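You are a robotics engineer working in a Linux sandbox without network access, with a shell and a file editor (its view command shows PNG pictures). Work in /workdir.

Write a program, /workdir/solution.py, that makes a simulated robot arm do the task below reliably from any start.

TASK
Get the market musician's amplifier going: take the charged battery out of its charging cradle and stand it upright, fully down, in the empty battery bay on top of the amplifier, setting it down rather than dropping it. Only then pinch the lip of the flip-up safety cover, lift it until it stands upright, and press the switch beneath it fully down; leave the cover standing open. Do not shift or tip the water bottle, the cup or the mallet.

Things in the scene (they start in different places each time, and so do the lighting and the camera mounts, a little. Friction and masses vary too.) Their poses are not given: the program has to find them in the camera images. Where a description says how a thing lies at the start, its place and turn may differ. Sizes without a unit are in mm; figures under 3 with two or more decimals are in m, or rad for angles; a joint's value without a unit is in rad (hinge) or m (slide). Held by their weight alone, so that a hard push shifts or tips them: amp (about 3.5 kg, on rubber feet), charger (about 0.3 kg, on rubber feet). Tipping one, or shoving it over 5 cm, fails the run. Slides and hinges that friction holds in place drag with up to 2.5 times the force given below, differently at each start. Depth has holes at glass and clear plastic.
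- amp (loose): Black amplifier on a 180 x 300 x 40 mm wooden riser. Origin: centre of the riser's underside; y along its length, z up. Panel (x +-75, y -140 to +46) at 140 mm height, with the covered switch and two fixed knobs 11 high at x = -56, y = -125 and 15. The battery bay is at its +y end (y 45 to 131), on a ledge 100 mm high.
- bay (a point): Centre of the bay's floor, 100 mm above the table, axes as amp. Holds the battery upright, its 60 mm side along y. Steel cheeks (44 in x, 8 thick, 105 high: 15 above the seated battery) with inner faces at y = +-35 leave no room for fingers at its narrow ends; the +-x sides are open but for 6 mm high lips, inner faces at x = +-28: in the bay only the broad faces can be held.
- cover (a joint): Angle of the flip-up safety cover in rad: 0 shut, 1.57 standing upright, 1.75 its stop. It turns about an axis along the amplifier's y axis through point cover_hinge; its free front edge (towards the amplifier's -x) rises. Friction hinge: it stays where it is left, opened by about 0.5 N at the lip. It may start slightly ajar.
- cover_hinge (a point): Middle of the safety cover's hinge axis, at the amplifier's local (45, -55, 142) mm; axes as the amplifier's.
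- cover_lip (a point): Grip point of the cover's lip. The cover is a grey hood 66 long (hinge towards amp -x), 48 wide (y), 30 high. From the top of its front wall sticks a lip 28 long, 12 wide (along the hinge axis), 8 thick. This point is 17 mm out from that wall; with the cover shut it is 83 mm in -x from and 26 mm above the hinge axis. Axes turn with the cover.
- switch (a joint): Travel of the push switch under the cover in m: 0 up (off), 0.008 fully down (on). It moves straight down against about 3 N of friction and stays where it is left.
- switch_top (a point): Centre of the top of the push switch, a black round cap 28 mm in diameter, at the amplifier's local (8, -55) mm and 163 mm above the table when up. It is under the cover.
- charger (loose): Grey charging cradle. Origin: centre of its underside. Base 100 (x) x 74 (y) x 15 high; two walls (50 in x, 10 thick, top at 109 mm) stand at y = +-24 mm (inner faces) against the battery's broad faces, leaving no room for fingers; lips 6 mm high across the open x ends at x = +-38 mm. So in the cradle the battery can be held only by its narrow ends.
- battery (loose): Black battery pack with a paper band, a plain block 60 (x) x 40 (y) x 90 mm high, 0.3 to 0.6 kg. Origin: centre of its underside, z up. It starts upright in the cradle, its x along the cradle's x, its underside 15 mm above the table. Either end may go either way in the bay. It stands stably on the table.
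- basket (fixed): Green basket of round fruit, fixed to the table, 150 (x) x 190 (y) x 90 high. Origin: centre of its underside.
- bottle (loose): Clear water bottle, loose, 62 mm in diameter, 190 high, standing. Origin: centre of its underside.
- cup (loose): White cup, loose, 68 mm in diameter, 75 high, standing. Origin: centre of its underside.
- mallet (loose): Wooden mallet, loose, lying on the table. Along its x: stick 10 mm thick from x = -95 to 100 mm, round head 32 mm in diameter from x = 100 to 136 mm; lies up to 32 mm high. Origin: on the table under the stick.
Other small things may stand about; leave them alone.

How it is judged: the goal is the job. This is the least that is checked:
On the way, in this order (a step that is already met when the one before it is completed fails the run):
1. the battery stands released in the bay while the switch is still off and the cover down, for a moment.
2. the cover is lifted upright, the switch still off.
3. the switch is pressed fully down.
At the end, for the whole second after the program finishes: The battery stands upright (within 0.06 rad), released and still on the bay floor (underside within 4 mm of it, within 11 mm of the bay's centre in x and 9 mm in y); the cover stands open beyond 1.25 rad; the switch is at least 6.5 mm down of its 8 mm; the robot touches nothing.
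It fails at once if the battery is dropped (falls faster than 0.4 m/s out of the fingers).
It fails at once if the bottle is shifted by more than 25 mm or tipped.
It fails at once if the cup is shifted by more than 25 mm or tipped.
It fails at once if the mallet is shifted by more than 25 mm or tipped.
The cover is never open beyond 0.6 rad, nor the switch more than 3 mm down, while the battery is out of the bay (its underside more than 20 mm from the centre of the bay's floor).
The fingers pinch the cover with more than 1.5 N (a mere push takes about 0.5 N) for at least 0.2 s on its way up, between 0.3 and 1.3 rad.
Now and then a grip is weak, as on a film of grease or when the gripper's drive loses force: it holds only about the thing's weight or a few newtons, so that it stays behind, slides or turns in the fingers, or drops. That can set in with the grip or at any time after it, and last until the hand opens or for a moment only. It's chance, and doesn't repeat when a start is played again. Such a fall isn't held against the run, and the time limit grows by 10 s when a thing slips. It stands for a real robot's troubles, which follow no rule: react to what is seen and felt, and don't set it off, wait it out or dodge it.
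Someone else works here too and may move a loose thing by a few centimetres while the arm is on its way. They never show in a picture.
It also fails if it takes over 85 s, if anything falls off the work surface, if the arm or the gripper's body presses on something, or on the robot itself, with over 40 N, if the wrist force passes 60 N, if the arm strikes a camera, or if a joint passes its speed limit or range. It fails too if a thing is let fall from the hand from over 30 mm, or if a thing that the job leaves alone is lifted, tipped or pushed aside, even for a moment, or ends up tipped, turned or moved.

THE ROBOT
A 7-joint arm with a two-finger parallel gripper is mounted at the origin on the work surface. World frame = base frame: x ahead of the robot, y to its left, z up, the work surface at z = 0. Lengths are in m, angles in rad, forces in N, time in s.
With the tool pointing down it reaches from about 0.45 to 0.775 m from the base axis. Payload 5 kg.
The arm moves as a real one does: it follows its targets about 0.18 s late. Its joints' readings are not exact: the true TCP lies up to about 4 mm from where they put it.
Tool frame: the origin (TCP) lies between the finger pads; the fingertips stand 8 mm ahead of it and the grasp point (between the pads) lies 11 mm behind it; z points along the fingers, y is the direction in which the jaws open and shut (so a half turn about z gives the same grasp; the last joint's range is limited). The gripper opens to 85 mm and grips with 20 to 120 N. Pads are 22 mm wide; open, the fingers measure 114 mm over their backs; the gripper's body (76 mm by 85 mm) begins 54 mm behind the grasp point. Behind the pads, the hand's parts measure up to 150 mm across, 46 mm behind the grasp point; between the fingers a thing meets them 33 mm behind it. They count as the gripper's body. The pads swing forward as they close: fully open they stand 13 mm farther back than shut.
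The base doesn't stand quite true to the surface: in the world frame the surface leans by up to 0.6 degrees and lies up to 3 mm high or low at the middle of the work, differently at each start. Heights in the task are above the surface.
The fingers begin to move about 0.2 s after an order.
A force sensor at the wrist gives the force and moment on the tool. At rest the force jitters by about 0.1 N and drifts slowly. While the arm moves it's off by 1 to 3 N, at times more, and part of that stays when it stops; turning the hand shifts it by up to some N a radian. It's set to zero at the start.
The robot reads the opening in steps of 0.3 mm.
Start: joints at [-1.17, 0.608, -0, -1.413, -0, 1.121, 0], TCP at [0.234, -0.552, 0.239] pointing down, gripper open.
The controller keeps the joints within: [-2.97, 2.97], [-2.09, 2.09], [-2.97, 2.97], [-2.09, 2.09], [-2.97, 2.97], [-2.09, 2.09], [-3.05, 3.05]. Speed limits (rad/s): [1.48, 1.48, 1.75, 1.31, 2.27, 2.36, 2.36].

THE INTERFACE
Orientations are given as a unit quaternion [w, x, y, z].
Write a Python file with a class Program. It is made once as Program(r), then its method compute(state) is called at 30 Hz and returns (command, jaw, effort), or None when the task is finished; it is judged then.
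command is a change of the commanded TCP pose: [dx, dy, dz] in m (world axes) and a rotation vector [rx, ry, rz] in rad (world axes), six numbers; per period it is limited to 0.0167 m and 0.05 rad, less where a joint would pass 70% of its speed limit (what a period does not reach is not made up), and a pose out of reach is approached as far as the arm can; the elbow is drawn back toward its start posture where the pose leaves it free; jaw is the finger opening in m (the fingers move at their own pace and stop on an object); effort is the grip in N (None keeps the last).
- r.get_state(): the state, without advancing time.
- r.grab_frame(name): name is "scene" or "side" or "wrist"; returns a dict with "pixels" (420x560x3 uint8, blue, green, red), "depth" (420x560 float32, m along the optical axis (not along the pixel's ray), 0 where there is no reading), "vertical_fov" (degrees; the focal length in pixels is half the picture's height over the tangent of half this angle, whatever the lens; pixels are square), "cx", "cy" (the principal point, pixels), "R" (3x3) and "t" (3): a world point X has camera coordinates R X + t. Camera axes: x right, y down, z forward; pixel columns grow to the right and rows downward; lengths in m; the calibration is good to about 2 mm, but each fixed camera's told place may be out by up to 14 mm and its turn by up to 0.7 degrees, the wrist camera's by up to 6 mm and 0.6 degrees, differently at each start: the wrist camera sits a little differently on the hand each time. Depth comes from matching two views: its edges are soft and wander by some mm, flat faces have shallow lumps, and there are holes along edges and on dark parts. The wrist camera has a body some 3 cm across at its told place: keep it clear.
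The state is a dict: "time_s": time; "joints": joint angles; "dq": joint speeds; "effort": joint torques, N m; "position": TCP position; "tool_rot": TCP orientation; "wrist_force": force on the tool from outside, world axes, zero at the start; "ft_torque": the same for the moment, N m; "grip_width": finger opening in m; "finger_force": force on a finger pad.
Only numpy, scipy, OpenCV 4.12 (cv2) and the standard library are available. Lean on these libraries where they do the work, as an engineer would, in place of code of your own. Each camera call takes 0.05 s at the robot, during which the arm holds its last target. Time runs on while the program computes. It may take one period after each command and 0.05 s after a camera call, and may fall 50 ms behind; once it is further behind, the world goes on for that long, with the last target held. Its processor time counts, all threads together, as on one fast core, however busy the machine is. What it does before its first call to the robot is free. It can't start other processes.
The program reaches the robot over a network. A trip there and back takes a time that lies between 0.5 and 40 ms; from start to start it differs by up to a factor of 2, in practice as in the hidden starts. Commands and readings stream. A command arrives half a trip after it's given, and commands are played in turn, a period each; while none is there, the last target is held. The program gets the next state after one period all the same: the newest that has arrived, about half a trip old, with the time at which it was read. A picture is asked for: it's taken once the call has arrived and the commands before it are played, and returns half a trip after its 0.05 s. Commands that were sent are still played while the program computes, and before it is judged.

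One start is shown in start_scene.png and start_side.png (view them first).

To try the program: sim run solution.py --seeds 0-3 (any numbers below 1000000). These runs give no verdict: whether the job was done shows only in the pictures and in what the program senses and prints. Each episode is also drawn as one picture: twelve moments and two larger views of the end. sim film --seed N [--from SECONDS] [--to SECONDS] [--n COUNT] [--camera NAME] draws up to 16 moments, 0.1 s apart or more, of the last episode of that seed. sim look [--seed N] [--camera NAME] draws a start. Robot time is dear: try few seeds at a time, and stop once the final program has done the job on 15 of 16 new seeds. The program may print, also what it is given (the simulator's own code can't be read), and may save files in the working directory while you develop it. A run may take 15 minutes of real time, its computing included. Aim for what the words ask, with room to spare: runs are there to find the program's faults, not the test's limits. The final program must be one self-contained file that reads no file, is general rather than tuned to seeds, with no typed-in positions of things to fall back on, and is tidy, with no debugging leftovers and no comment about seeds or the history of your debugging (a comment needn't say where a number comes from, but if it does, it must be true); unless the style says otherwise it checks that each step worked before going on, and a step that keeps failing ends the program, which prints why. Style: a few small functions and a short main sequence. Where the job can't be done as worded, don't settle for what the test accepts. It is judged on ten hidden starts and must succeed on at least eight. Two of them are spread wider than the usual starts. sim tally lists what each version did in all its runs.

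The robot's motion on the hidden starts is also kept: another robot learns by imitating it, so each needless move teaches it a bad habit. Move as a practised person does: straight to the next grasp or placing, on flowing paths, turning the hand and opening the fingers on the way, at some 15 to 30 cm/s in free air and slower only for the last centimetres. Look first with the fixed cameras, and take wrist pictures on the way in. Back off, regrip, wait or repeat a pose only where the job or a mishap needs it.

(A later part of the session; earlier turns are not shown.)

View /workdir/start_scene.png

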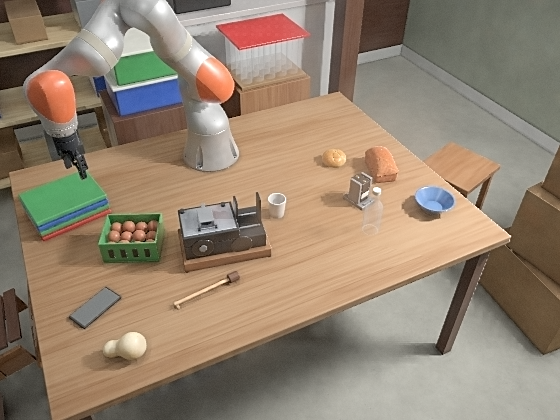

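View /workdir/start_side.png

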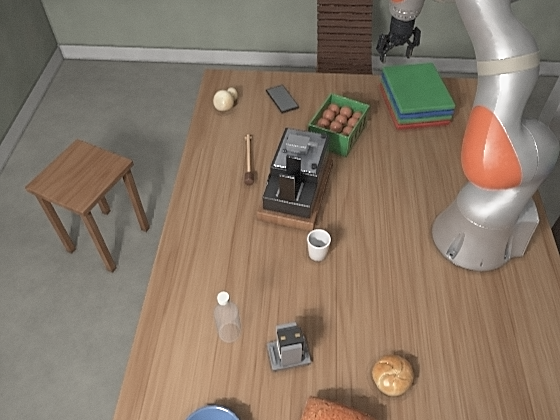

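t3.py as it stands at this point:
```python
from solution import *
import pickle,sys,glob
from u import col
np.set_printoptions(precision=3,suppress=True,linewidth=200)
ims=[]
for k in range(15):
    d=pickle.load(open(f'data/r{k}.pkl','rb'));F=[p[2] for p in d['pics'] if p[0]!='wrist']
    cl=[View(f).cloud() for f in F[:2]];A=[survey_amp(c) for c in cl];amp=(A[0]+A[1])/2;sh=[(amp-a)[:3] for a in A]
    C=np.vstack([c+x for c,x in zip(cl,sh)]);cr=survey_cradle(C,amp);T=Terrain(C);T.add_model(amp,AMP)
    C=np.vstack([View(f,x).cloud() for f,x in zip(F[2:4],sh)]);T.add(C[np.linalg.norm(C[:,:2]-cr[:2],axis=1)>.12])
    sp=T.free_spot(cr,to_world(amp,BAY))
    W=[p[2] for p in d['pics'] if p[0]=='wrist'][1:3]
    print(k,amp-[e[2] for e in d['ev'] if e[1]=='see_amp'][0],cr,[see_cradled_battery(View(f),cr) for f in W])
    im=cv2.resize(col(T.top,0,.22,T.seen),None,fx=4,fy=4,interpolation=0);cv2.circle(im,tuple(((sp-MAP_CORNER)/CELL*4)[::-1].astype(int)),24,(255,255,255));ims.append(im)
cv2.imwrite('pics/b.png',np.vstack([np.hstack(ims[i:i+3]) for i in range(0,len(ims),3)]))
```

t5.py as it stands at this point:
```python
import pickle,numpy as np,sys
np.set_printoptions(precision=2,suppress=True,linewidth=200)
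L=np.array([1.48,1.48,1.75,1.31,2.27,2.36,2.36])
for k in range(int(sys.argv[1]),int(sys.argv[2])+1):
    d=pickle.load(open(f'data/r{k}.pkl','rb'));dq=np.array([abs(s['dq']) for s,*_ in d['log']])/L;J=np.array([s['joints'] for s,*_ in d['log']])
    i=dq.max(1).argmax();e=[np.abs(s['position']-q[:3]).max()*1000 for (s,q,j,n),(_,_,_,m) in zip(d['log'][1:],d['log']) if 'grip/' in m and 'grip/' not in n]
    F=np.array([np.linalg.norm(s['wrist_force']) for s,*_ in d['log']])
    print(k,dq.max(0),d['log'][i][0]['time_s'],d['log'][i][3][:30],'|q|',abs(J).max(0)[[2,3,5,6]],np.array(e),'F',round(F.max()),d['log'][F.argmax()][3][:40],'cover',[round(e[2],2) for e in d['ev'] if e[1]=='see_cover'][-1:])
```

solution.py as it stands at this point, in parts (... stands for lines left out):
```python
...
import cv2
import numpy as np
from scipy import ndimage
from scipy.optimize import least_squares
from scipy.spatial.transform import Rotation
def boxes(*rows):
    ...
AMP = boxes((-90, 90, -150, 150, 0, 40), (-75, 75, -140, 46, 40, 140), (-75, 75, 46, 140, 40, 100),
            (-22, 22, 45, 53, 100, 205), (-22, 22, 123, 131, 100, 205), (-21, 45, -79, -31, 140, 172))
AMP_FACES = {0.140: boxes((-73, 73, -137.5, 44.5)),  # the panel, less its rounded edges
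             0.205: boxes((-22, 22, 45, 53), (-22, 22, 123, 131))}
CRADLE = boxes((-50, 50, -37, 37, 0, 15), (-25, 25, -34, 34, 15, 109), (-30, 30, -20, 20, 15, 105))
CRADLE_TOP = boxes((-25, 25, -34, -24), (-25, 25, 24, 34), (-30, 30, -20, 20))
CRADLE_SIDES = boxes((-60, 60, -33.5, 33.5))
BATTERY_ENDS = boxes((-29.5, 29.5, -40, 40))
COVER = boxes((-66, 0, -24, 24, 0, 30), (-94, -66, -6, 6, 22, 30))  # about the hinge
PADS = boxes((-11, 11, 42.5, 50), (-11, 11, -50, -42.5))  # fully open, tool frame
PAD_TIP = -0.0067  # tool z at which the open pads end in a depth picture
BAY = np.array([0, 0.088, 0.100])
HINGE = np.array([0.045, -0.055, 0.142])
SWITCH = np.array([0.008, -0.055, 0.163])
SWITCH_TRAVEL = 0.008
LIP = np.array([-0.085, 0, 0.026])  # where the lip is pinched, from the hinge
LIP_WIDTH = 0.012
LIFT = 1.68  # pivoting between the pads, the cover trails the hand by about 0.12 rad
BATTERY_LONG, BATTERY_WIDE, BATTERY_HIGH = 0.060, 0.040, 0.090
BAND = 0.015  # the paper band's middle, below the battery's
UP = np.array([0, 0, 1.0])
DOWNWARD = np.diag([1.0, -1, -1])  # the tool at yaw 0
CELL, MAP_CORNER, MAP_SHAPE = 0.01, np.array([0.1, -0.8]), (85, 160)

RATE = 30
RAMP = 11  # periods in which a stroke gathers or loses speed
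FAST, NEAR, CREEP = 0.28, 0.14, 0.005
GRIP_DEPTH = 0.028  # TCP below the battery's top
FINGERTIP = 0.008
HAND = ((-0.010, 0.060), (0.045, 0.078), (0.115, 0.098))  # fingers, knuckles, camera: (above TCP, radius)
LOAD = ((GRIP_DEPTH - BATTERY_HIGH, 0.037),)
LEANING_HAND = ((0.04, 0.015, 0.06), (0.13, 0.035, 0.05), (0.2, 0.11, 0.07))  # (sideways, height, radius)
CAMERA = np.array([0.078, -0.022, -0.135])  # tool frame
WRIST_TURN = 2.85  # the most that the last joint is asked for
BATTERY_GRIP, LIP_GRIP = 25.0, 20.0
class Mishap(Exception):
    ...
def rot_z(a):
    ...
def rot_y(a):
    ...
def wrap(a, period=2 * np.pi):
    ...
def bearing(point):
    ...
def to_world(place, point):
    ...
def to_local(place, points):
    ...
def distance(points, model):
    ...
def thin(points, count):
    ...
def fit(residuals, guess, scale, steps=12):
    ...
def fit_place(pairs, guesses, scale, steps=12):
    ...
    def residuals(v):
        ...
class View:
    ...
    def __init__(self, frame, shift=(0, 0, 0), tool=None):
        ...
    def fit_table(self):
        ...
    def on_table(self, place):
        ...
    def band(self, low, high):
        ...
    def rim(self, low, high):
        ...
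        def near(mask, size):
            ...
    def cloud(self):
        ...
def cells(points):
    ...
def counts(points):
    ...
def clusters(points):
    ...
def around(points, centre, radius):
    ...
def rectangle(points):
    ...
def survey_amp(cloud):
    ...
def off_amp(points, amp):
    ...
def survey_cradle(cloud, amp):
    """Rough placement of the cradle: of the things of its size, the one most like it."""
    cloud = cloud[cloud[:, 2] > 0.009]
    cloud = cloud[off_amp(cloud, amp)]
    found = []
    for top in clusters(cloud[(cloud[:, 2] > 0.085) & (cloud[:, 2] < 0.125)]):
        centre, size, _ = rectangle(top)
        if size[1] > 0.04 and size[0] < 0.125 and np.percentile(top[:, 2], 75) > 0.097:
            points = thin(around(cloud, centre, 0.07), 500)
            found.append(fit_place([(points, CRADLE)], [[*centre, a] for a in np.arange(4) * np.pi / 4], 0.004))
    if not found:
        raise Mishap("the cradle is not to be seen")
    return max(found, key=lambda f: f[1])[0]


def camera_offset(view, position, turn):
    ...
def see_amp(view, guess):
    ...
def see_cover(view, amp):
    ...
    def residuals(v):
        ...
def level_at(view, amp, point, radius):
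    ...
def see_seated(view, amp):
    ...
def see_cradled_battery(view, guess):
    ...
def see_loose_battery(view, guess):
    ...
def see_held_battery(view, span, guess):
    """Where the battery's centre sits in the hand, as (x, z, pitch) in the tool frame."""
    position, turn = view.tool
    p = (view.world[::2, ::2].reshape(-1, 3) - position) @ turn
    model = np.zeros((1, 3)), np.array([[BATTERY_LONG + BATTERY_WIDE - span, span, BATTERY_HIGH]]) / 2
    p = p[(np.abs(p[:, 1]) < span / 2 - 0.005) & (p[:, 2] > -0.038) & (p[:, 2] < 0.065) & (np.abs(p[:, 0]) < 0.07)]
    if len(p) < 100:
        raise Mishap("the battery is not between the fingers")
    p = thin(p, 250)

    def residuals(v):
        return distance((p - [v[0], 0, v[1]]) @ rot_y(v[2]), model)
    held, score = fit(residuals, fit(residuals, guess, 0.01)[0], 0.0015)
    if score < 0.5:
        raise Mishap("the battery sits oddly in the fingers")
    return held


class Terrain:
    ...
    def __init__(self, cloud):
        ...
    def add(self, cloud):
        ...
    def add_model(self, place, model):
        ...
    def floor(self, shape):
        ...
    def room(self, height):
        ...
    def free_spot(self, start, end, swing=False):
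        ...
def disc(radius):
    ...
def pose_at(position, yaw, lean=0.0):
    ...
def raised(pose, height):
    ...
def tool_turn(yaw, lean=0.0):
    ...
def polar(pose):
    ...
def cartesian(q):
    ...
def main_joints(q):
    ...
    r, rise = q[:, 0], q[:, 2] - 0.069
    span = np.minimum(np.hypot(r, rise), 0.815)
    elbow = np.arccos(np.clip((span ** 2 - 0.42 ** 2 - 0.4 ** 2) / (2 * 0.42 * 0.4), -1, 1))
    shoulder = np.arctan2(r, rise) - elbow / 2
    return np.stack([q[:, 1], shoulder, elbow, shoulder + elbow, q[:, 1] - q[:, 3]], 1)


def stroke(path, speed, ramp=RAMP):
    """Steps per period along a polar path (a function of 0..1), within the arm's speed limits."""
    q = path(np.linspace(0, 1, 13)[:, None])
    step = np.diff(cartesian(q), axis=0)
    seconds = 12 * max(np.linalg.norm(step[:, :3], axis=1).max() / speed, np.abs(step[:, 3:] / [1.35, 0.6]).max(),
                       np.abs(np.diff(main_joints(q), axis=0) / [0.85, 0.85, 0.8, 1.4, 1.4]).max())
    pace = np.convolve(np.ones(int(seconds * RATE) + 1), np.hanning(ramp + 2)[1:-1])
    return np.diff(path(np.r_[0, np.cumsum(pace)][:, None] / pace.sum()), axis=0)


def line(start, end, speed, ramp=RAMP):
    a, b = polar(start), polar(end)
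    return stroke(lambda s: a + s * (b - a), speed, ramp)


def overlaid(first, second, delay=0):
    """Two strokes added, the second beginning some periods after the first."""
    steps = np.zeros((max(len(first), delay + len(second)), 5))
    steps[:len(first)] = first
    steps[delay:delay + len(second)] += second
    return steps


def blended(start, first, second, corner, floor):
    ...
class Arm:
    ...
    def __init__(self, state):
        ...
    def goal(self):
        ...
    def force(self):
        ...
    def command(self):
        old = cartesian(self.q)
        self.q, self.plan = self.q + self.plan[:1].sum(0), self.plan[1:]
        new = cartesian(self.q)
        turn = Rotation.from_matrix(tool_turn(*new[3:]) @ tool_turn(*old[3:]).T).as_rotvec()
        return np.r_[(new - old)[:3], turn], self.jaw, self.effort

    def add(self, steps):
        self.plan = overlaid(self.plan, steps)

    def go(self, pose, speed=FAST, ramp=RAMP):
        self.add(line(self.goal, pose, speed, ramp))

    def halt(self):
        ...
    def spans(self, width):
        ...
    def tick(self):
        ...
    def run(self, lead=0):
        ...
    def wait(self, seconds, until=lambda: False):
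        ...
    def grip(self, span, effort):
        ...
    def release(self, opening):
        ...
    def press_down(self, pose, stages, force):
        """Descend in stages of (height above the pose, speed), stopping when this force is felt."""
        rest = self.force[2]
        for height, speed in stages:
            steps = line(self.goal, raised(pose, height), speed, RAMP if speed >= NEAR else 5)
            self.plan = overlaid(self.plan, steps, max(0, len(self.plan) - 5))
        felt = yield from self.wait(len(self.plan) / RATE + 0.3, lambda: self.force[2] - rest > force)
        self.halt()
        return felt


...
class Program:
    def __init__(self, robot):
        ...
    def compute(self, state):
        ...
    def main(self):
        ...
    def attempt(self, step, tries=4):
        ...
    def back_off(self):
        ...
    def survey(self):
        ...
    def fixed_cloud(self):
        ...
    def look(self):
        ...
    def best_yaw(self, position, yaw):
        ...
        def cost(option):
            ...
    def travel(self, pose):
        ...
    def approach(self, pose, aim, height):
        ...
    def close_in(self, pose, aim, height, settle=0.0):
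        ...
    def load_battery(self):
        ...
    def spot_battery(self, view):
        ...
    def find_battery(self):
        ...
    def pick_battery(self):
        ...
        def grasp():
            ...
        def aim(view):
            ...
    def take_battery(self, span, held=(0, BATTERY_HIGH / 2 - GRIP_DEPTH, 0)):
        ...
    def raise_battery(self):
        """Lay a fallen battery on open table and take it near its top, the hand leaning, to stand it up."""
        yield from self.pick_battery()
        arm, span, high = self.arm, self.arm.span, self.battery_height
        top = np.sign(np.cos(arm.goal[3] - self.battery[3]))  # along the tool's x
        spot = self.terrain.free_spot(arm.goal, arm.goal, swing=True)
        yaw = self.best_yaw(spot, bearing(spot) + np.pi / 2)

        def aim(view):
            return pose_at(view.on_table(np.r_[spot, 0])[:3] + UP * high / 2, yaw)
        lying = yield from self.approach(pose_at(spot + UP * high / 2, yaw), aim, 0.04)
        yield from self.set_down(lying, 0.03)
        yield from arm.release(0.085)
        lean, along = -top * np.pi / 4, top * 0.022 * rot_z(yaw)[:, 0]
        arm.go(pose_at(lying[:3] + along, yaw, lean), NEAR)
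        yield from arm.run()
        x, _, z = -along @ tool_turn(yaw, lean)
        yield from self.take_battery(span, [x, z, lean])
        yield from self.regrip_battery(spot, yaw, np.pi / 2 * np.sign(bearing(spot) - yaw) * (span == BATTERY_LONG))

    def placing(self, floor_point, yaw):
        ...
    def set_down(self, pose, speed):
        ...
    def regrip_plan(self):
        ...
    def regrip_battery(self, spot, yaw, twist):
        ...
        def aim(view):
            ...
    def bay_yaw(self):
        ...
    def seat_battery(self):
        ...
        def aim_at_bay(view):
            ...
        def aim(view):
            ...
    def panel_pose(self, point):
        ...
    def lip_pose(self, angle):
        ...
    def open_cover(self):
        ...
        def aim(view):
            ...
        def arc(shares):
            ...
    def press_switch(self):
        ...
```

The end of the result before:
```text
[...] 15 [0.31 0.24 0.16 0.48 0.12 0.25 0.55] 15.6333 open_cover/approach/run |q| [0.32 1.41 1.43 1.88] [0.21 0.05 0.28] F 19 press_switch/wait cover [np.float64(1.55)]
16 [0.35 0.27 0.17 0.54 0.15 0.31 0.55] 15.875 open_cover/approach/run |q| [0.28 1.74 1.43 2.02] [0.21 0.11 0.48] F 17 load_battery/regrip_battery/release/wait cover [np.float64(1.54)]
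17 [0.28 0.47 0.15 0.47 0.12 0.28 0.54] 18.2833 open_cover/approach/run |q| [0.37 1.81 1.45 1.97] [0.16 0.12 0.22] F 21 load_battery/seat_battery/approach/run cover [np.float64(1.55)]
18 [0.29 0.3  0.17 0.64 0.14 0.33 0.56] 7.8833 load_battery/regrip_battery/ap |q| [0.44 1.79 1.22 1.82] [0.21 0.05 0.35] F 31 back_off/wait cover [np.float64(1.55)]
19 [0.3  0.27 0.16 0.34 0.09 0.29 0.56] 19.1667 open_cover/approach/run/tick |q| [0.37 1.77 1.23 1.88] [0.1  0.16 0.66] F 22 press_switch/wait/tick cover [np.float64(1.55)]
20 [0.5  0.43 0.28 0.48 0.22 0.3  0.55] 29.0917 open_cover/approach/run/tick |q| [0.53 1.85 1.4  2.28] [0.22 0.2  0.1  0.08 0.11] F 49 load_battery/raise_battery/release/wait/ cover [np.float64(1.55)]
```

```bash
cd /workdir; python3 - <<'E'
s=open('solution.py').read()
def rep(a,b):
    global s
    assert a in s,a
    s=s.replace(a,b)
def between(a,b,new):
    global s
    i=s.index(a);j=s.index(b,i) if b else len(s);s=s[:i]+new+s[j:]
between("def stroke","def line",'''def stroke(path, speed, ramp=RAMP):
    """Steps per period along a polar path (a function of 0..1), easing in and out."""
    step = np.diff(cartesian(path(np.linspace(0, 1, 13)[:, None])), axis=0)
    seconds = len(step) * max(np.linalg.norm(step[:, :3], axis=1).max() / speed, np.abs(step[:, 3:] / TURN_RATES).max())
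    pace = np.convolve(np.ones(int(seconds * RATE) + 1), np.hanning(ramp + 2)[1:-1])
    return np.diff(path(np.r_[0, np.cumsum(pace)][:, None] / pace.sum()), axis=0)


def paced(q, steps):
    """The same way from q, slowed wherever the hand or a joint would be too fast."""
    path = q + np.vstack([np.zeros(5), np.cumsum(steps, axis=0)])
    load = np.c_[np.abs(np.diff(main_joints(path), axis=0)) / JOINT_RATES, np.abs(steps[:, 3:]) / TURN_RATES,
                 np.linalg.norm(np.diff(cartesian(path)[:, :3], axis=0), axis=1) / TOP_SPEED]
    clock = np.r_[0, np.cumsum(np.maximum(1, RATE * load.max(1)))]
    ticks = np.arange(np.ceil(clock[-1]) + 1)
    return np.diff([np.interp(ticks, clock, column) for column in path.T]).T


''')
rep("        self.plan = overlaid(self.plan, steps)\n","        self.plan = paced(self.q, overlaid(self.plan, steps, delay))\n")
rep("def add(self, steps):","def add(self, steps, delay=0):")
rep("self.plan = overlaid(self.plan, steps, max(0, len(self.plan) - 5))","self.add(steps, max(0, len(self.plan) - 5))")
rep("FAST, NEAR, CREEP = 0.28, 0.14, 0.005\n","""TOP_SPEED, FAST, NEAR, CREEP = 0.31, 0.28, 0.14, 0.005
TURN_RATES = (1.35, 0.6)  # yaw, lean
JOINT_RATES = (0.85, 0.85, 0.78, 1.4, 1.4)  # joints 1, 2, 4, 6, 7: under the controller's cut-off
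""")
rep("LIFT = 1.68  # pivoting between the pads, the cover trails the hand by about 0.12 rad","LIFT = 1.70  # pivoting between the pads, the cover trails the hand by about 0.13 rad")
rep('''        top = np.sign(''','''        rest = UP * (high / 2 + self.held[1])
        top = np.sign(''')
rep("[:3] + UP * high / 2, yaw)","[:3] + rest, yaw)");rep("pose_at(spot + UP * high / 2, yaw)","pose_at(spot + rest, yaw)")
rep('''    for top in clusters(cloud[(cloud[:, 2] > 0.085) & (cloud[:, 2] < 0.125)]):
''','''    # The second, higher slice parts the cradle from a lower neighbour that it may stand against.
    for top in (t for low in (0.085, 0.098) for t in clusters(cloud[(cloud[:, 2] > low) & (cloud[:, 2] < 0.125)])):
''')
open('solution.py','w').write(s)
E
python3 t3.py | cut -c1-75; cat solution.py
```

```text
0 [-0.012  0.008 -0.008 -0.016] [ 0.591 -0.382  0.    -0.344] [array([ 0.60
"""Battery from its cradle into the amplifier's bay, safety cover up, switch down.

The cradle admits fingers only at the battery's narrow ends and the bay only at its broad
faces, so the battery is stood on a free patch of table and regripped on the way.
A placement is (x, y, z, yaw) in the world frame; units are m, rad, N and s.
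"""
import cv2
import numpy as np
from scipy import ndimage
from scipy.optimize import least_squares
from scipy.spatial.transform import Rotation


def boxes(*rows):
    """Centres and half sizes of boxes given as (low, high) mm per axis."""
    b = np.array(rows, float).reshape(len(rows), -1, 2) / 1000
    return b.mean(2), (b[..., 1] - b[..., 0]) / 2


# Solid models, and outlines of level faces by their height.
AMP = boxes((-90, 90, -150, 150, 0, 40), (-75, 75, -140, 46, 40, 140), (-75, 75, 46, 140, 40, 100),
            (-22, 22, 45, 53, 100, 205), (-22, 22, 123, 131, 100, 205), (-21, 45, -79, -31, 140, 172))
AMP_FACES = {0.140: boxes((-73, 73, -137.5, 44.5)),  # the panel, less its rounded edges
             0.205: boxes((-22, 22, 45, 53), (-22, 22, 123, 131))}
CRADLE = boxes((-50, 50, -37, 37, 0, 15), (-25, 25, -34, 34, 15, 109), (-30, 30, -20, 20, 15, 105))
CRADLE_TOP = boxes((-25, 25, -34, -24), (-25, 25, 24, 34), (-30, 30, -20, 20))
CRADLE_SIDES = boxes((-60, 60, -33.5, 33.5))
BATTERY_ENDS = boxes((-29.5, 29.5, -40, 40))
COVER = boxes((-66, 0, -24, 24, 0, 30), (-94, -66, -6, 6, 22, 30))  # about the hinge
PADS = boxes((-11, 11, 42.5, 50), (-11, 11, -50, -42.5))  # fully open, tool frame
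PAD_TIP = -0.0067  # tool z at which the open pads end in a depth picture
BAY = np.array([0, 0.088, 0.100])
HINGE = np.array([0.045, -0.055, 0.142])
SWITCH = np.array([0.008, -0.055, 0.163])
SWITCH_TRAVEL = 0.008
LIP = np.array([-0.085, 0, 0.026])  # where the lip is pinched, from the hinge
LIP_WIDTH = 0.012
LIFT = 1.70  # pivoting between the pads, the cover trails the hand by about 0.13 rad
BATTERY_LONG, BATTERY_WIDE, BATTERY_HIGH = 0.060, 0.040, 0.090
BAND = 0.015  # the paper band's middle, below the battery's
UP = np.array([0, 0, 1.0])
DOWNWARD = np.diag([1.0, -1, -1])  # the tool at yaw 0
CELL, MAP_CORNER, MAP_SHAPE = 0.01, np.array([0.1, -0.8]), (85, 160)

RATE = 30
RAMP = 11  # periods in which a stroke gathers or loses speed
TOP_SPEED, FAST, NEAR, CREEP = 0.31, 0.28, 0.14, 0.005
TURN_RATES = (1.35, 0.6)  # yaw, lean
JOINT_RATES = (0.85, 0.85, 0.78, 1.4, 1.4)  # joints 1, 2, 4, 6, 7: under the controller's cut-off
GRIP_DEPTH = 0.028  # TCP below the battery's top
FINGERTIP = 0.008
HAND = ((-0.010, 0.060), (0.045, 0.078), (0.115, 0.098))  # fingers, knuckles, camera: (above TCP, radius)
LOAD = ((GRIP_DEPTH - BATTERY_HIGH, 0.037),)
LEANING_HAND = ((0.04, 0.015, 0.06), (0.13, 0.035, 0.05), (0.2, 0.11, 0.07))  # (sideways, height, radius)
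CAMERA = np.array([0.078, -0.022, -0.135])  # tool frame
WRIST_TURN = 2.85  # the most that the last joint is asked for
BATTERY_GRIP, LIP_GRIP = 25.0, 20.0


class Mishap(Exception):
    """A step did not work; the message says why."""


# ---------------------------------------------------------------- geometry

def rot_z(a):
    return np.array([[np.cos(a), -np.sin(a), 0], [np.sin(a), np.cos(a), 0], [0, 0, 1]])


def rot_y(a):
    return np.array([[np.cos(a), 0, np.sin(a)], [0, 1, 0], [-np.sin(a), 0, np.cos(a)]])


def wrap(a, period=2 * np.pi):
    return (a + period / 2) % period - period / 2


def bearing(point):
    return np.arctan2(point[1], point[0])


def to_world(place, point):
    return place[:3] + rot_z(place[3]) @ point


def to_local(place, points):
    return (points - place[:3]) @ rot_z(place[3])


def distance(points, model):
    """Signed distance of each point from a union of boxes (or rectangles)."""
    centre, half = model
    q = np.abs(points[:, None, :centre.shape[1]] - centre) - half
    return (np.linalg.norm(np.maximum(q, 0), axis=2) + np.minimum(q.max(2), 0)).min(1)


def thin(points, count):
    return points[np.linspace(0, len(points) - 1, min(count, len(points))).astype(int)]


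def fit(residuals, guess, scale, steps=12):
    """Robust least squares: the parameters, and how well the data agree with them (0 to 1)."""
    best = least_squares(residuals, guess, loss="cauchy", f_scale=scale, max_nfev=steps, ftol=1e-4)
    return best.x, np.mean(1 / (1 + (best.fun / scale) ** 2))


def fit_place(pairs, guesses, scale, steps=12):
    """The best (x, y, 0, yaw) that lays each model onto its points, from (x, y, yaw) guesses."""
    def residuals(v):
        place = np.insert(v, 2, 0)
        return np.concatenate([distance(to_local(place, p), model) for p, model in pairs])
    v, score = max((fit(residuals, g, scale, steps) for g in guesses), key=lambda f: f[1])
    return np.array([v[0], v[1], 0, wrap(v[2])]), score


# ---------------------------------------------------------------- seeing

class View:
    """One depth picture as world x, y and height above the table (NaN in holes)."""

    def __init__(self, frame, shift=(0, 0, 0), tool=None):
        depth = cv2.medianBlur(frame["depth"], 3)
        self.steady = cv2.morphologyEx(depth, cv2.MORPH_GRADIENT, np.ones((3, 3), np.uint8)) < 0.035
        depth[depth == 0] = np.nan
        rows, cols = depth.shape
        focal = rows / 2 / np.tan(np.radians(frame["vertical_fov"]) / 2)
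        u = ((np.arange(cols) - frame["cx"]) / focal).astype(np.float32)
        v = ((np.arange(rows) - frame["cy"]) / focal).astype(np.float32)
        rays = cv2.merge([depth * u, depth * v[:, None], depth])
        self.pixels, self.tool = frame["pixels"], tool
        self.world = cv2.transform(rays, np.c_[frame["R"].T, shift - frame["R"].T @ frame["t"]])
        self.plane = self.fit_table()
        level = np.array([[1, 0, 0, 0], [0, 1, 0, 0], [-self.plane[0], -self.plane[1], 1, -self.plane[2]]])
        self.points = cv2.transform(self.world, level)
        self.height = np.ascontiguousarray(self.points[..., 2])

    def fit_table(self):
        p = self.world[::6, ::6].reshape(-1, 3).astype(float)
        p = p[np.abs(p[:, 2]) < 0.05]
        if len(p) < 100:
            raise Mishap("the table is not in view")
        a, plane = np.c_[p[:, :2], np.ones(len(p))], np.array([0, 0, np.percentile(p[:, 2], 35)])
        for tolerance in (0.02, 0.01, 0.006, 0.006):
            on = np.abs(a @ plane - p[:, 2]) < tolerance
            plane = np.linalg.lstsq(a[on], p[on, 2], rcond=None)[0]
        return plane

    def on_table(self, place):
        """The placement with its height measured in the world frame."""
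        return place + [0, 0, self.plane @ [place[0], place[1], 1], 0]

    def band(self, low, high):
        return ((self.height > low) & (self.height < high)).astype(np.uint8)

    def rim(self, low, high):
        """Mask of the edges at which a face between these heights drops off, unhidden."""
        def near(mask, size):
            return cv2.dilate(mask.astype(np.uint8), np.ones((size, size), np.uint8)) > 0
        face = self.band(low, high)
        solid = cv2.morphologyEx(face, cv2.MORPH_CLOSE, np.ones((5, 5), np.uint8))
        return ((face > 0) & near(solid == 0, 3) & near(self.height < low - 0.004, 7)
                & ~near(self.height > high + 0.003, 9))

    def cloud(self):
        """Points over the work area, without the robot's base and arm and the smear behind edges."""
        p = self.points[(self.band(-0.02, 0.22) > 0) & self.steady]
        inside = ((p[:, :2] > MAP_CORNER) & (p[:, :2] < MAP_CORNER + CELL * np.array(MAP_SHAPE))).all(1)
        return p[inside & (np.hypot(p[:, 0], p[:, 1]) > 0.25)].astype(float)


def cells(points):
    """Map indices of points."""
    ij = ((points[..., :2] - MAP_CORNER) / CELL).astype(int)
    return np.clip(ij[..., 0], 0, MAP_SHAPE[0] - 1), np.clip(ij[..., 1], 0, MAP_SHAPE[1] - 1)


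def counts(points):
    return np.bincount(np.ravel_multi_index(cells(points), MAP_SHAPE),
                       minlength=np.prod(MAP_SHAPE)).reshape(MAP_SHAPE)


def clusters(points):
    """Groups of points that hang together as seen from above, largest first."""
    labels, n = ndimage.label(counts(points) > 1)
    label = labels[cells(points)]
    groups = [points[label == k] for k in range(1, n + 1)]
    return sorted((g for g in groups if len(g) > 30), key=len, reverse=True)


def around(points, centre, radius):
    return points[np.hypot(points[:, 0] - centre[0], points[:, 1] - centre[1]) < radius]


def rectangle(points):
    """Centre, sorted side lengths and direction of the long side, as seen from above."""
    centre, size, angle = cv2.minAreaRect(points[:, :2].astype(np.float32))
    return np.array(centre), np.sort(size)[::-1], np.radians(angle + 90 * (size[1] > size[0]))


def survey_amp(cloud):
    """Rough placement of the amplifier, the largest thing of its height, in a fixed camera."""
    tops = clusters(cloud[(cloud[:, 2] > 0.125) & (cloud[:, 2] < 0.18)])
    if not tops:
        raise Mishap("the amplifier is not to be seen")
    centre, _, angle = rectangle(tops[0])
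    points = around(cloud[cloud[:, 2] > 0.02], centre, 0.22)
    guesses = [[*(centre + rot_z(a)[:2, 1] * 0.047), a] for a in angle + np.arange(4) * np.pi / 2]
    rough, _ = fit_place([(thin(points, 200), AMP)], guesses, 0.008, 5)
    return fit_place([(thin(points, 800), AMP)], [rough[[0, 1, 3]]], 0.005)[0]


def off_amp(points, amp):
    return (np.abs(to_local(amp, points)[:, :2]) > [0.10, 0.16]).any(1)


def survey_cradle(cloud, amp):
    """Rough placement of the cradle: of the things of its size, the one most like it."""
    cloud = cloud[cloud[:, 2] > 0.009]
    cloud = cloud[off_amp(cloud, amp)]
    found = []
    # The second, higher slice parts the cradle from a lower neighbour that it may stand against.
    for top in (t for low in (0.085, 0.098) for t in clusters(cloud[(cloud[:, 2] > low) & (cloud[:, 2] < 0.125)])):
        centre, size, _ = rectangle(top)
        if size[1] > 0.04 and size[0] < 0.125 and np.percentile(top[:, 2], 75) > 0.097:
            points = thin(around(cloud, centre, 0.07), 500)
            found.append(fit_place([(points, CRADLE)], [[*centre, a] for a in np.arange(4) * np.pi / 4], 0.004))
    if not found:
        raise Mishap("the cradle is not to be seen")
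    return max(found, key=lambda f: f[1])[0]


def camera_offset(view, position, turn):
    """How far the wrist camera sits from its told place (tool frame), judged by the open pads."""
    p = (view.world[view.height > position[2] - 0.05] - position) @ turn
    shank = thin(p[(distance(p, PADS) < 0.008) & (np.abs(p[:, 2] + 0.025) < 0.012)], 600)
    offset = fit(lambda v: distance(shank[:, :2] + v, PADS), np.zeros(2), 0.0007, 30)[0]
    x, y = (p[:, :2] + offset).T
    face = p[(np.abs(y - 0.0425) < 0.0008) & (np.abs(x) < 0.008) & (p[:, 2] > -0.055) & (p[:, 2] < 0.005)]
    if len(face) < 100:
        raise Mishap("the wrist camera does not show the pads")
    return np.r_[offset, PAD_TIP - np.percentile(face[:, 2], 99)]


def see_amp(view, guess):
    """Placement of the amplifier from the outlines of its panel and cheeks."""
    pairs = [(thin(around(view.points[view.rim(h - 0.003, h + 0.003)], guess, 0.22), count), model)
             for (h, model), count in zip(AMP_FACES.items(), (200, 100))]
    if len(pairs[0][0]) < 100:
        raise Mishap("the amplifier is not in view")
    rough, _ = fit_place(pairs[:1], [guess[[0, 1, 3]]], 0.015)
    amp, score = fit_place(pairs, [rough[[0, 1, 3]]], 0.002)
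    if score < 0.55:
        raise Mishap("what is in view does not match the amplifier")
    return view.on_table(amp)


def see_cover(view, amp):
    """The cover's angle."""
    p = around(view.points[::2, ::2][view.band(0.167, 0.245)[::2, ::2] > 0], to_world(amp, HINGE), 0.1)
    p = to_local(amp * [1, 1, 0, 1], p) - HINGE
    p = thin(p[(np.abs(p[:, 1]) < 0.02) & (np.linalg.norm(p, axis=1) < 0.102)], 200)
    if len(p) < 50:
        raise Mishap("the cover is not in view")

    def residuals(v):
        return distance(p @ rot_y(v[0]), COVER)
    start = min(np.arange(0, 1.8, 0.05), key=lambda a: np.minimum(np.abs(residuals([a])), 0.005).sum())
    return fit(residuals, [start], 0.001)[0][0]


def level_at(view, amp, point, radius):
    """Low and high quartile of the heights seen round a point of the amplifier, relative to that point."""
    p = around(view.points[view.band(point[2] - 0.1, point[2] + 0.012) > 0], to_world(amp, point), radius)
    return np.percentile(p[:, 2], [25, 75]) - point[2] if len(p) > 50 else np.full(2, np.inf)


def see_seated(view, amp):
    """Whether the battery's top lies level over the bay, at the height of being fully down."""
    return np.abs(level_at(view, amp, BAY + UP * BATTERY_HIGH, 0.014)).max() < 0.003


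def see_cradled_battery(view, guess):
    """Placement of the battery in its cradle, or None if it is not seen there."""
    for top in clusters(around(view.points[view.band(0.101, 0.113) > 0], guess, 0.15)):
        centre, size, _ = rectangle(top)
        walls = top[top[:, 2] > np.median(top[:, 2]) + 0.002]
        if size[1] < 0.05 or size[0] > 0.09 or len(walls) < 50:
            continue
        along = np.linalg.eigh(np.cov(walls[:, :2].T))[1][:, 0]
        rim = thin(around(view.points[view.rim(0.101, 0.113)], centre, 0.05), 200)
        rough, score = fit_place([(rim, CRADLE_TOP)], [[*centre, np.arctan2(along[1], along[0])]], 0.004)
        x, y, _ = np.abs(to_local(rough, rim)).T
        pairs = [(rim[(y < 0.017) & (x > 0.02)], BATTERY_ENDS), (rim[(y > 0.03) & (x < 0.02)], CRADLE_SIDES)]
        if score > 0.6 and min(len(p) for p, _ in pairs) > 15:
            return view.on_table(fit_place(pairs, [rough[[0, 1, 3]]], 0.002)[0] + [0, 0, 0.015, 0])
    return None


def see_loose_battery(view, guess):
    """Placement and height of the battery resting on any face; lying, its yaw points to its top."""
    smooth = cv2.blur(view.height, (5, 5))
    slope = np.hypot(cv2.Sobel(smooth, cv2.CV_32F, 1, 0), cv2.Sobel(smooth, cv2.CV_32F, 0, 1)) / 8
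    level = ((slope < 0.0005) & (view.band(0.03, 0.24) > 0)).astype(np.uint8)
    _, labels, stats, _ = cv2.connectedComponentsWithStats(level, connectivity=4)
    found = []
    for k in np.flatnonzero(stats[1:, cv2.CC_STAT_AREA] > 500) + 1:
        face = view.points[labels == k]
        centre, size, angle = rectangle(face)
        h = np.median(face[:, 2])
        for long, wide, high in ((60, 40, 0.090), (90, 60, 0.040), (90, 40, 0.060)):
            rests = min(abs(h - high - support) for support in (0, 0.100, 0.140)) < 0.004
            if not rests or np.abs(size * 1000 + 6 - [long, wide]).max() > 9:
                continue
            rim = thin(around(view.points[view.rim(h - 0.003, h + 0.003)], centre, 0.06), 150)
< truncated lines 316-608 >
...ef back_off(self):
        """Stop and rise clear of things, with the fingers open unless they still hold the battery."""
        arm = self.arm
        span, arm.span = arm.span, None
        arm.halt()
        yield from arm.wait(0.15)
        loaded = span in (BATTERY_LONG, BATTERY_WIDE) and arm.spans(span)
        if not loaded:
            yield from arm.release(min(0.085, max(arm.jaw, span or 0, arm.state["grip_width"]) + 0.02))
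        floor = self.terrain.floor(HAND + LOAD if loaded else HAND)[cells(arm.goal)]
        arm.go(raised(arm.goal, max(0.01, floor + 0.025 - arm.goal[2])), NEAR)
        yield from arm.wait(len(arm.plan) / RATE)
        arm.span = span if loaded else None

    # ---- looking

    def survey(self):
        """Find amplifier, cradle and clutter with the fixed cameras, and calibrate the wrist camera."""
        clouds = {name: View(self.robot.grab_frame(name)).cloud() for name in ("scene", "side")}
        amps = {name: survey_amp(cloud) for name, cloud in clouds.items()}
        self.amp = amps["side"] + wrap(amps["scene"] - amps["side"]) / 2
        self.shifts = {name: (self.amp - amp)[:3] for name, amp in amps.items()}
        cloud = np.vstack([clouds[name] + self.shifts[name] for name in clouds])
        self.battery = survey_cradle(cloud, self.amp) + [0, 0, 0.015, 0]
        self.terrain = Terrain(cloud)
        self.terrain.add_model(self.amp, AMP)
        self.stance, self.cover = "cradled", 0.0

        frame, position = self.robot.grab_frame("wrist"), self.arm.state["position"]
        turn = Rotation.from_quat(self.arm.state["tool_rot"], scalar_first=True).as_matrix()
        self.mount = frame["R"] @ turn, frame["R"] @ position + frame["t"]  # the tool in the camera
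        self.offset = camera_offset(View(frame), position, turn)

    def fixed_cloud(self):
        return np.vstack([View(self.robot.grab_frame(name), shift).cloud() for name, shift in self.shifts.items()])

    def look(self):
        """A wrist picture, with the tool's position and turn when it was taken."""
        frame = self.robot.grab_frame("wrist")
        turn = frame["R"].T @ self.mount[0]
        return View(frame, turn @ self.offset, (frame["R"].T @ (self.mount[1] - frame["t"]), turn))

    # ---- getting there

    def best_yaw(self, position, yaw):
        """This turn of the hand or its opposite: the nearer, if it suits the wrist and the camera has room."""
        goal, here = polar(self.arm.goal), bearing(position)
        room = self.terrain.room(position[2] + 0.09)

        def cost(option):
            cramped = max(0, 0.06 - room[cells(position + tool_turn(option) @ CAMERA)])
            return abs(option - here - goal[3] + goal[1]) + 200 * cramped + 100 * (abs(option - here) > WRIST_TURN)
        return min((here + wrap(option - here) for option in (yaw, yaw + np.pi)), key=cost)

    def travel(self, pose):
        """Plan a flowing way up, across and down to a pose, no higher than the terrain demands."""
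        arm, start = self.arm, self.arm.goal
        floor = self.terrain.floor(HAND + LOAD if arm.span else HAND)
        height = floor[cells(cartesian(np.linspace(polar(start), polar(pose), 60)))].max() + 0.025
        leave, arrive = raised(start, max(0, height - start[2])), raised(pose, max(0, height - pose[2]))
        steps = line(leave, arrive, FAST)
        if leave[2] > start[2]:
            steps = blended(start, line(start, leave, FAST), steps, start, floor)
        if arrive[2] > pose[2]:
            steps = blended(start, steps, line(arrive, pose, FAST), pose, floor)
        arm.add(steps)

    def approach(self, pose, aim, height):
        """Travel to hover over a pose, and return it as `aim` corrects it from a picture on the way in."""
        self.travel(raised(pose, height))
        yield from self.arm.run(lead=6)
        return aim(self.look())

    def close_in(self, pose, aim, height, settle=0.0):
        """Sink to a height over a pose, and follow it if a further picture shows it elsewhere."""
        for _ in range(4):
            self.arm.go(raised(pose, height), NEAR)
            yield from self.arm.run(lead=3)
            yield from self.arm.wait(settle)
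            old, pose = pose, aim(self.look())
            if np.linalg.norm((pose - old)[:3]) < 0.005 and np.abs(pose - old)[3:].max() < 0.08:
                self.arm.go(raised(pose, height), NEAR, 5)
                return pose
        raise Mishap("the pictures do not agree on where to go")

    # ---- the battery

    def load_battery(self):
        """Bring the battery into the bay from wherever it is now."""
        if self.arm.span is None:
            if self.stance is None:
                yield from self.find_battery()
            if self.stance == "seated":
                return
            yield from self.raise_battery() if self.stance == "lying" else self.pick_battery()
        if self.arm.span == BATTERY_LONG or abs(self.held[2]) > 0.12:
            yield from self.regrip_battery(*self.regrip_plan())
        yield from self.seat_battery()

    def spot_battery(self, view):
        """Note where and how the battery rests in a wrist picture."""
        self.stance = None
        if see_seated(view, self.amp):
            self.stance = "seated"
        elif (cradled := see_cradled_battery(view, self.battery)) is not None:
            self.stance, self.battery = "cradled", cradled
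        else:
            self.battery, self.battery_height = see_loose_battery(view, self.battery)
            self.stance = "standing" if self.battery_height == BATTERY_HIGH else "lying"

    def find_battery(self):
        """Look for a lost battery under the hand, else where the fixed cameras show something new."""
        try:
            self.spot_battery(self.look())
        except Mishap:
            cloud = self.fixed_cloud()
            new = clusters(cloud[cloud[:, 2] > cv2.dilate(self.terrain.top, disc(0.01))[cells(cloud)] + 0.025])
            self.battery[:2] = new[0][:, :2].mean(0) if new else self.arm.goal[:2]
            self.travel(pose_at([*self.battery[:2], 0.28], self.best_yaw(self.battery[:3], self.arm.goal[3])))
            yield from self.arm.run()
            self.spot_battery(self.look())

    def pick_battery(self):
        """Take the battery from above: by its narrow ends in the cradle, else by its broad faces."""
        arm, stance = self.arm, self.stance
        high = self.battery_height if stance == "lying" else BATTERY_HIGH
        span = BATTERY_LONG if stance == "cradled" or high == BATTERY_WIDE else BATTERY_WIDE
        depth = min(GRIP_DEPTH, high / 2)

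        def grasp():
            position = self.battery[:3] + UP * (high - depth)
            if not 0.42 < np.hypot(*position[:2]) < 0.79:
                raise Mishap("the battery is out of reach")
            return pose_at(position, self.best_yaw(position, self.battery[3] + np.pi / 2 * (stance == "cradled")))

        def aim(view):
            self.spot_battery(view)
            if self.stance != stance:
                raise Mishap("the battery no longer rests as it did")
            return grasp()
        arm.jaw = span + 0.02
        pose = grasp()
        pose = yield from self.approach(pose, aim, np.clip(arm.goal[2] - pose[2], 0.06, 0.12))
        arm.go((yield from self.close_in(pose, aim, 0.05)), NEAR)
        yield from arm.run()
        arm.jaw = 0.0
        yield
        cloud = self.fixed_cloud()
        self.terrain.add(cloud[np.linalg.norm(cloud[:, :2] - arm.goal[:2], axis=1) > 0.12])
        yield from self.take_battery(span, [0, high / 2 - depth, np.pi / 2 * (stance == "lying")])

    def take_battery(self, span, held=(0, BATTERY_HIGH / 2 - GRIP_DEPTH, 0)):
        self.stance, self.held = None, np.array(held)
        yield from self.arm.grip(span, BATTERY_GRIP)

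    def raise_battery(self):
        """Lay a fallen battery on open table and take it near its top, the hand leaning, to stand it up."""
        yield from self.pick_battery()
        arm, span, high = self.arm, self.arm.span, self.battery_height
        rest = UP * (high / 2 + self.held[1])
        top = np.sign(np.cos(arm.goal[3] - self.battery[3]))  # along the tool's x
        spot = self.terrain.free_spot(arm.goal, arm.goal, swing=True)
        yaw = self.best_yaw(spot, bearing(spot) + np.pi / 2)

        def aim(view):
            return pose_at(view.on_table(np.r_[spot, 0])[:3] + rest, yaw)
        lying = yield from self.approach(pose_at(spot + rest, yaw), aim, 0.04)
        yield from self.set_down(lying, 0.03)
        yield from arm.release(0.085)
        lean, along = -top * np.pi / 4, top * 0.022 * rot_z(yaw)[:, 0]
        arm.go(pose_at(lying[:3] + along, yaw, lean), NEAR)
        yield from arm.run()
        x, _, z = -along @ tool_turn(yaw, lean)
        yield from self.take_battery(span, [x, z, lean])
        yield from self.regrip_battery(spot, yaw, np.pi / 2 * np.sign(bearing(spot) - yaw) * (span == BATTERY_LONG))

    def placing(self, floor_point, yaw):
        """The pose at which the battery, as it sits in the hand, stands upright on this point."""
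        x, z, pitch = self.held
        if abs(pitch) > 1.0:
            raise Mishap("the battery sits crosswise in the fingers")
        lean = -pitch if abs(pitch) > 0.025 else 0.0
        return pose_at(floor_point + UP * BATTERY_HIGH / 2 - tool_turn(yaw, lean) @ [x, 0, z], yaw, lean)

    def set_down(self, pose, speed):
        """Lower the battery until it is felt to stand, at the height it should."""
        if not (yield from self.arm.press_down(pose, ((0.002, speed), (-0.006, CREEP)), 5.0)):
            raise Mishap("the battery was not felt to touch down")
        if self.arm.state["position"][2] > pose[2] + 0.004:
            raise Mishap("the battery caught on something above its place")

    def regrip_plan(self):
        """Where to stand the battery, the hand's turn there, and the quarter turn to its broad faces."""
        start, bay, last = self.arm.goal, to_world(self.amp, BAY), self.bay_yaw()
        spot = self.terrain.free_spot(start, bay)
        way = np.sign(last - start[3] if abs(last - start[3]) > np.pi / 4 else bearing(spot) - start[3])
        twist = way * np.pi / 2 * (self.arm.span == BATTERY_LONG)
        before, after = (np.linalg.norm((p[:3] - spot)[:2]) for p in (start, bay))
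        yaw = start[3] + (last - start[3] - twist) * before / (before + after + 0.1)
        limits = bearing(spot) + np.array([-WRIST_TURN - min(twist, 0), WRIST_TURN - max(twist, 0)])
        return spot, np.clip(yaw, *limits), twist

    def regrip_battery(self, spot, yaw, twist):
        """Stand the battery on the table, turn the open hand round it and take it afresh."""
        arm = self.arm

        def aim(view):
            self.held = see_held_battery(view, arm.span, self.held)
            self.battery = view.on_table(np.r_[spot, 0])
            return self.placing(self.battery[:3], yaw)
        yield from self.set_down((yield from self.approach(self.placing(spot, yaw), aim, 0.035)), NEAR)
        yield from arm.release(0.085)
        arm.go(pose_at(self.battery[:3] + UP * (BATTERY_HIGH - GRIP_DEPTH), yaw), NEAR, 5)
        yield from arm.run(lead=5)
        arm.go(arm.goal + [0, 0, 0, twist, 0], ramp=8)
        yield from arm.run(lead=1)
        yield from self.take_battery(BATTERY_WIDE)

    def bay_yaw(self):
        """The hand's turn at the bay: the camera over the panel, unless the wrist cannot turn so far."""
        here = bearing(to_world(self.amp, BAY))
        turn = wrap(self.amp[3] - np.pi / 2 - here)
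        return here + (turn if abs(turn) < WRIST_TURN else wrap(turn + np.pi))

    def seat_battery(self):
        """Lower the battery between the cheeks, with a look at their mouth and one just above the lips."""
        arm, yaw = self.arm, self.bay_yaw()

        def aim_at_bay(view):
            self.amp = see_amp(view, self.amp)
            return self.placing(to_world(self.amp, BAY), yaw + wrap(self.bay_yaw() - yaw, np.pi))

        def aim(view):
            self.held = see_held_battery(view, arm.span, self.held)
            return aim_at_bay(view)
        pose = yield from self.approach(self.placing(to_world(self.amp, BAY), yaw), aim, 0.135)
        pose = yield from self.close_in(pose, aim, 0.112)
        pose = yield from self.close_in(pose, aim_at_bay, 0.009, settle=0.17)
        yield from self.set_down(pose, 0.014)
        self.terrain.add_model(self.amp, AMP)
        yield from arm.release(0.062)
        arm.go(raised(arm.goal, 0.07))
        yield from arm.run(lead=3)
        if not see_seated(self.look(), self.amp):
            raise Mishap("the battery does not stand in the bay")

    # ---- the cover and the switch

    def panel_pose(self, point):
        """The pose at a point of the amplifier, with the jaws along the hinge and the camera beyond."""
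        return pose_at(to_world(self.amp, point), bearing(self.amp) + wrap(self.amp[3] - bearing(self.amp), np.pi))

    def lip_pose(self, angle):
        return self.panel_pose(HINGE + rot_y(angle) @ LIP)

    def open_cover(self):
        """Pinch the lip by its sides and carry it round the hinge, then draw back over the switch."""
        arm = self.arm

        def aim(view):
            self.amp = see_amp(view, self.amp)
            self.cover = see_cover(view, self.amp)
            return self.lip_pose(self.cover)

        def arc(shares):
            return polar(np.array([self.lip_pose(self.cover + s * (LIFT - self.cover)) for s in shares[:, 0]]))
        arm.jaw = 0.034
        pose = yield from self.approach(self.lip_pose(self.cover), aim, 0.075)
        arm.go((yield from self.close_in(pose, aim, 0.03)), NEAR)
        yield from arm.run()
        yield from arm.grip(LIP_WIDTH, LIP_GRIP)
        arm.add(stroke(arc, 0.10))
        yield from arm.run()
        yield from arm.release(0.028)
        arm.go(self.panel_pose(SWITCH + UP * 0.068), NEAR)
        yield from arm.run(lead=3)
        aim(self.look())
        if self.cover < 1.45:
            raise Mishap(f"the cover stands at only {self.cover:.2f} rad")

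    def press_switch(self):
        """Push the switch to its stop with shut fingers, draw back and see that it is down."""
        arm, touch = self.arm, self.panel_pose(SWITCH + UP * FINGERTIP)
        arm.jaw = 0.0
        felt = yield from arm.press_down(touch, ((0.002, NEAR), (-0.004, 0.012), (-0.013, CREEP)), 12.0)
        arm.go(raised(touch, 0.065))
        yield from arm.wait(len(arm.plan) / RATE)
        view = self.look()
        self.amp = see_amp(view, self.amp)
        if not felt or np.abs(level_at(view, self.amp, SWITCH, 0.009) + SWITCH_TRAVEL).max() > 0.002:
            raise Mishap("the switch is not fully down")
Traceback (most recent call last):
  File "/workdir/t3.py", line 14, in <module>
    im=cv2.resize(col(T.top,0,.22,T.seen),None,fx=4,fy=4,interpolation=0);cv2.circle(im,tuple(((sp-MAP_CORNER)/CELL*4)[::-1].astype(int)),24,(255,255,255));ims.append(im)
                                                                                                ~~^~~~~~~~~~~
ValueError: operands could not be broadcast together with shapes (3,) (2,)
```

```bash
cd /workdir; python3 - <<'E'
s=open('solution.py').read()
def rep(a,b):
    global s
    assert a in s,a
    s=s.replace(a,b)
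def between(a,b,new):
    global s
    i=s.index(a);j=s.index(b,i) if b else len(s);s=s[:i]+new+s[j:]
between("    model = np.zeros((1, 3))","    if score < 0.5:",'''    p = p[(np.abs(p[:, 1]) < span / 2 - 0.005) & (p[:, 2] > -0.038) & (p[:, 2] < 0.065) & (np.abs(p[:, 0]) < 0.07)]
    if len(p) < 100:
        raise Mishap("the battery is not between the fingers")
    p = thin(p, 250)
    section = np.zeros((1, 2)), np.array([[BATTERY_LONG + BATTERY_WIDE - span, BATTERY_HIGH]]) / 2

    def residuals(v):
        return distance(((p - [v[0], 0, v[1]]) @ rot_y(v[2]))[:, ::2], section)
    rough = max((fit(residuals, guess + [0, slide, 0], 0.004) for slide in (0, 0.02)), key=lambda f: f[1])[0]
    held, score = fit(residuals, rough, 0.0015)
''')
rep("LOAD = ((GRIP_DEPTH - BATTERY_HIGH, 0.037),)","LOAD = ((GRIP_DEPTH - BATTERY_HIGH - 0.01, 0.037),)  # the battery, allowing for some sliding")
rep("aim, 0.135)","aim, 0.14)")
open('solution.py','w').write(s)
E
cat > t6.py <<'E'
from solution import *
import pickle,time
np.set_printoptions(precision=4,suppress=True,linewidth=200)
rng=np.random.default_rng(0);bad=n=bad2=n2=0;T1=[];T2=[]
for k in (1,2,3,5,6,15,16,17,18,19,20):
    d=pickle.load(open(f'data/r{k}.pkl','rb'));W={p[1]:p[2] for p in d['pics'] if p[0]=='wrist'}
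    def view(t):
        f=W[t];T=f['R'].T@d['mount'][0];return View(f,T@d['offset'],(f['R'].T@(d['mount'][1]-f['t']),T))
    for e in [e for e in d['ev'] if e[1]=='see_amp'][:4]:
        v=view(e[0])
        for i in range(12):
            a=rng.uniform(0,7);g=e[2]+[.055*np.cos(a),.055*np.sin(a),0,rng.uniform(-.25,.25)];n+=1;t=time.process_time()
            try: r=see_amp(v,g)-e[2]
            except Mishap as m: r=None
            T1.append(time.process_time()-t)
            if r is None or abs(r[:2]).max()>.0015: bad+=1;print('amp',k,e[0],g-e[2],r)
    for j,e in enumerate([e for e in d['ev'] if e[1]=='see_held_battery'][:2]):
        v=view(e[0]);span=.06 if j==0 and k<19 else .04
        for dz,dp in((0,0),(-.01,0),(-.02,0),(-.028,0),(0,.3),(0,-.3),(-.015,.3),(-.015,-.3)):
            n2+=1;t=time.process_time()
            try: r=see_held_battery(v,span,e[2]+[0,dz,dp])-e[2]
            except Mishap: r=None
            T2.append(time.process_time()-t)
            if r is None or abs(r[:2]).max()>.001: bad2+=1;print('held',k,j,dz,dp,r)
print(bad,n,bad2,n2,max(T1),max(T2))
E
OMP_NUM_THREADS=1 python3 t6.py | tail -40
```

```text
amp 1 18.8417 [0.0538 0.0114 0.     0.234 ] None
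amp 1 18.8417 [0.0547 0.0057 0.     0.1818] None
amp 2 10.7833 [-0.0131  0.0534  0.     -0.1292] [-0.0042  0.0675  0.     -0.002 ]
amp 6 12.9333 [ 0.0069 -0.0546  0.      0.2065] None
amp 17 12.4167 [-0.0028 -0.0549  0.     -0.1399] None
amp 17 12.4167 [-0.0345 -0.0429  0.      0.1477] None
amp 17 12.4167 [ 0.0197 -0.0514  0.     -0.0121] None
amp 17 12.4167 [ 0.0238 -0.0496  0.      0.1802] None
amp 17 12.4167 [-0.0088 -0.0543  0.     -0.1129] None
amp 19 13.7917 [-0.0057 -0.0547  0.     -0.0444] None
amp 19 13.7917 [ 0.0151 -0.0529  0.      0.1047] None
11 528 0 176 0.01175222499999995 0.010039703999999539
```

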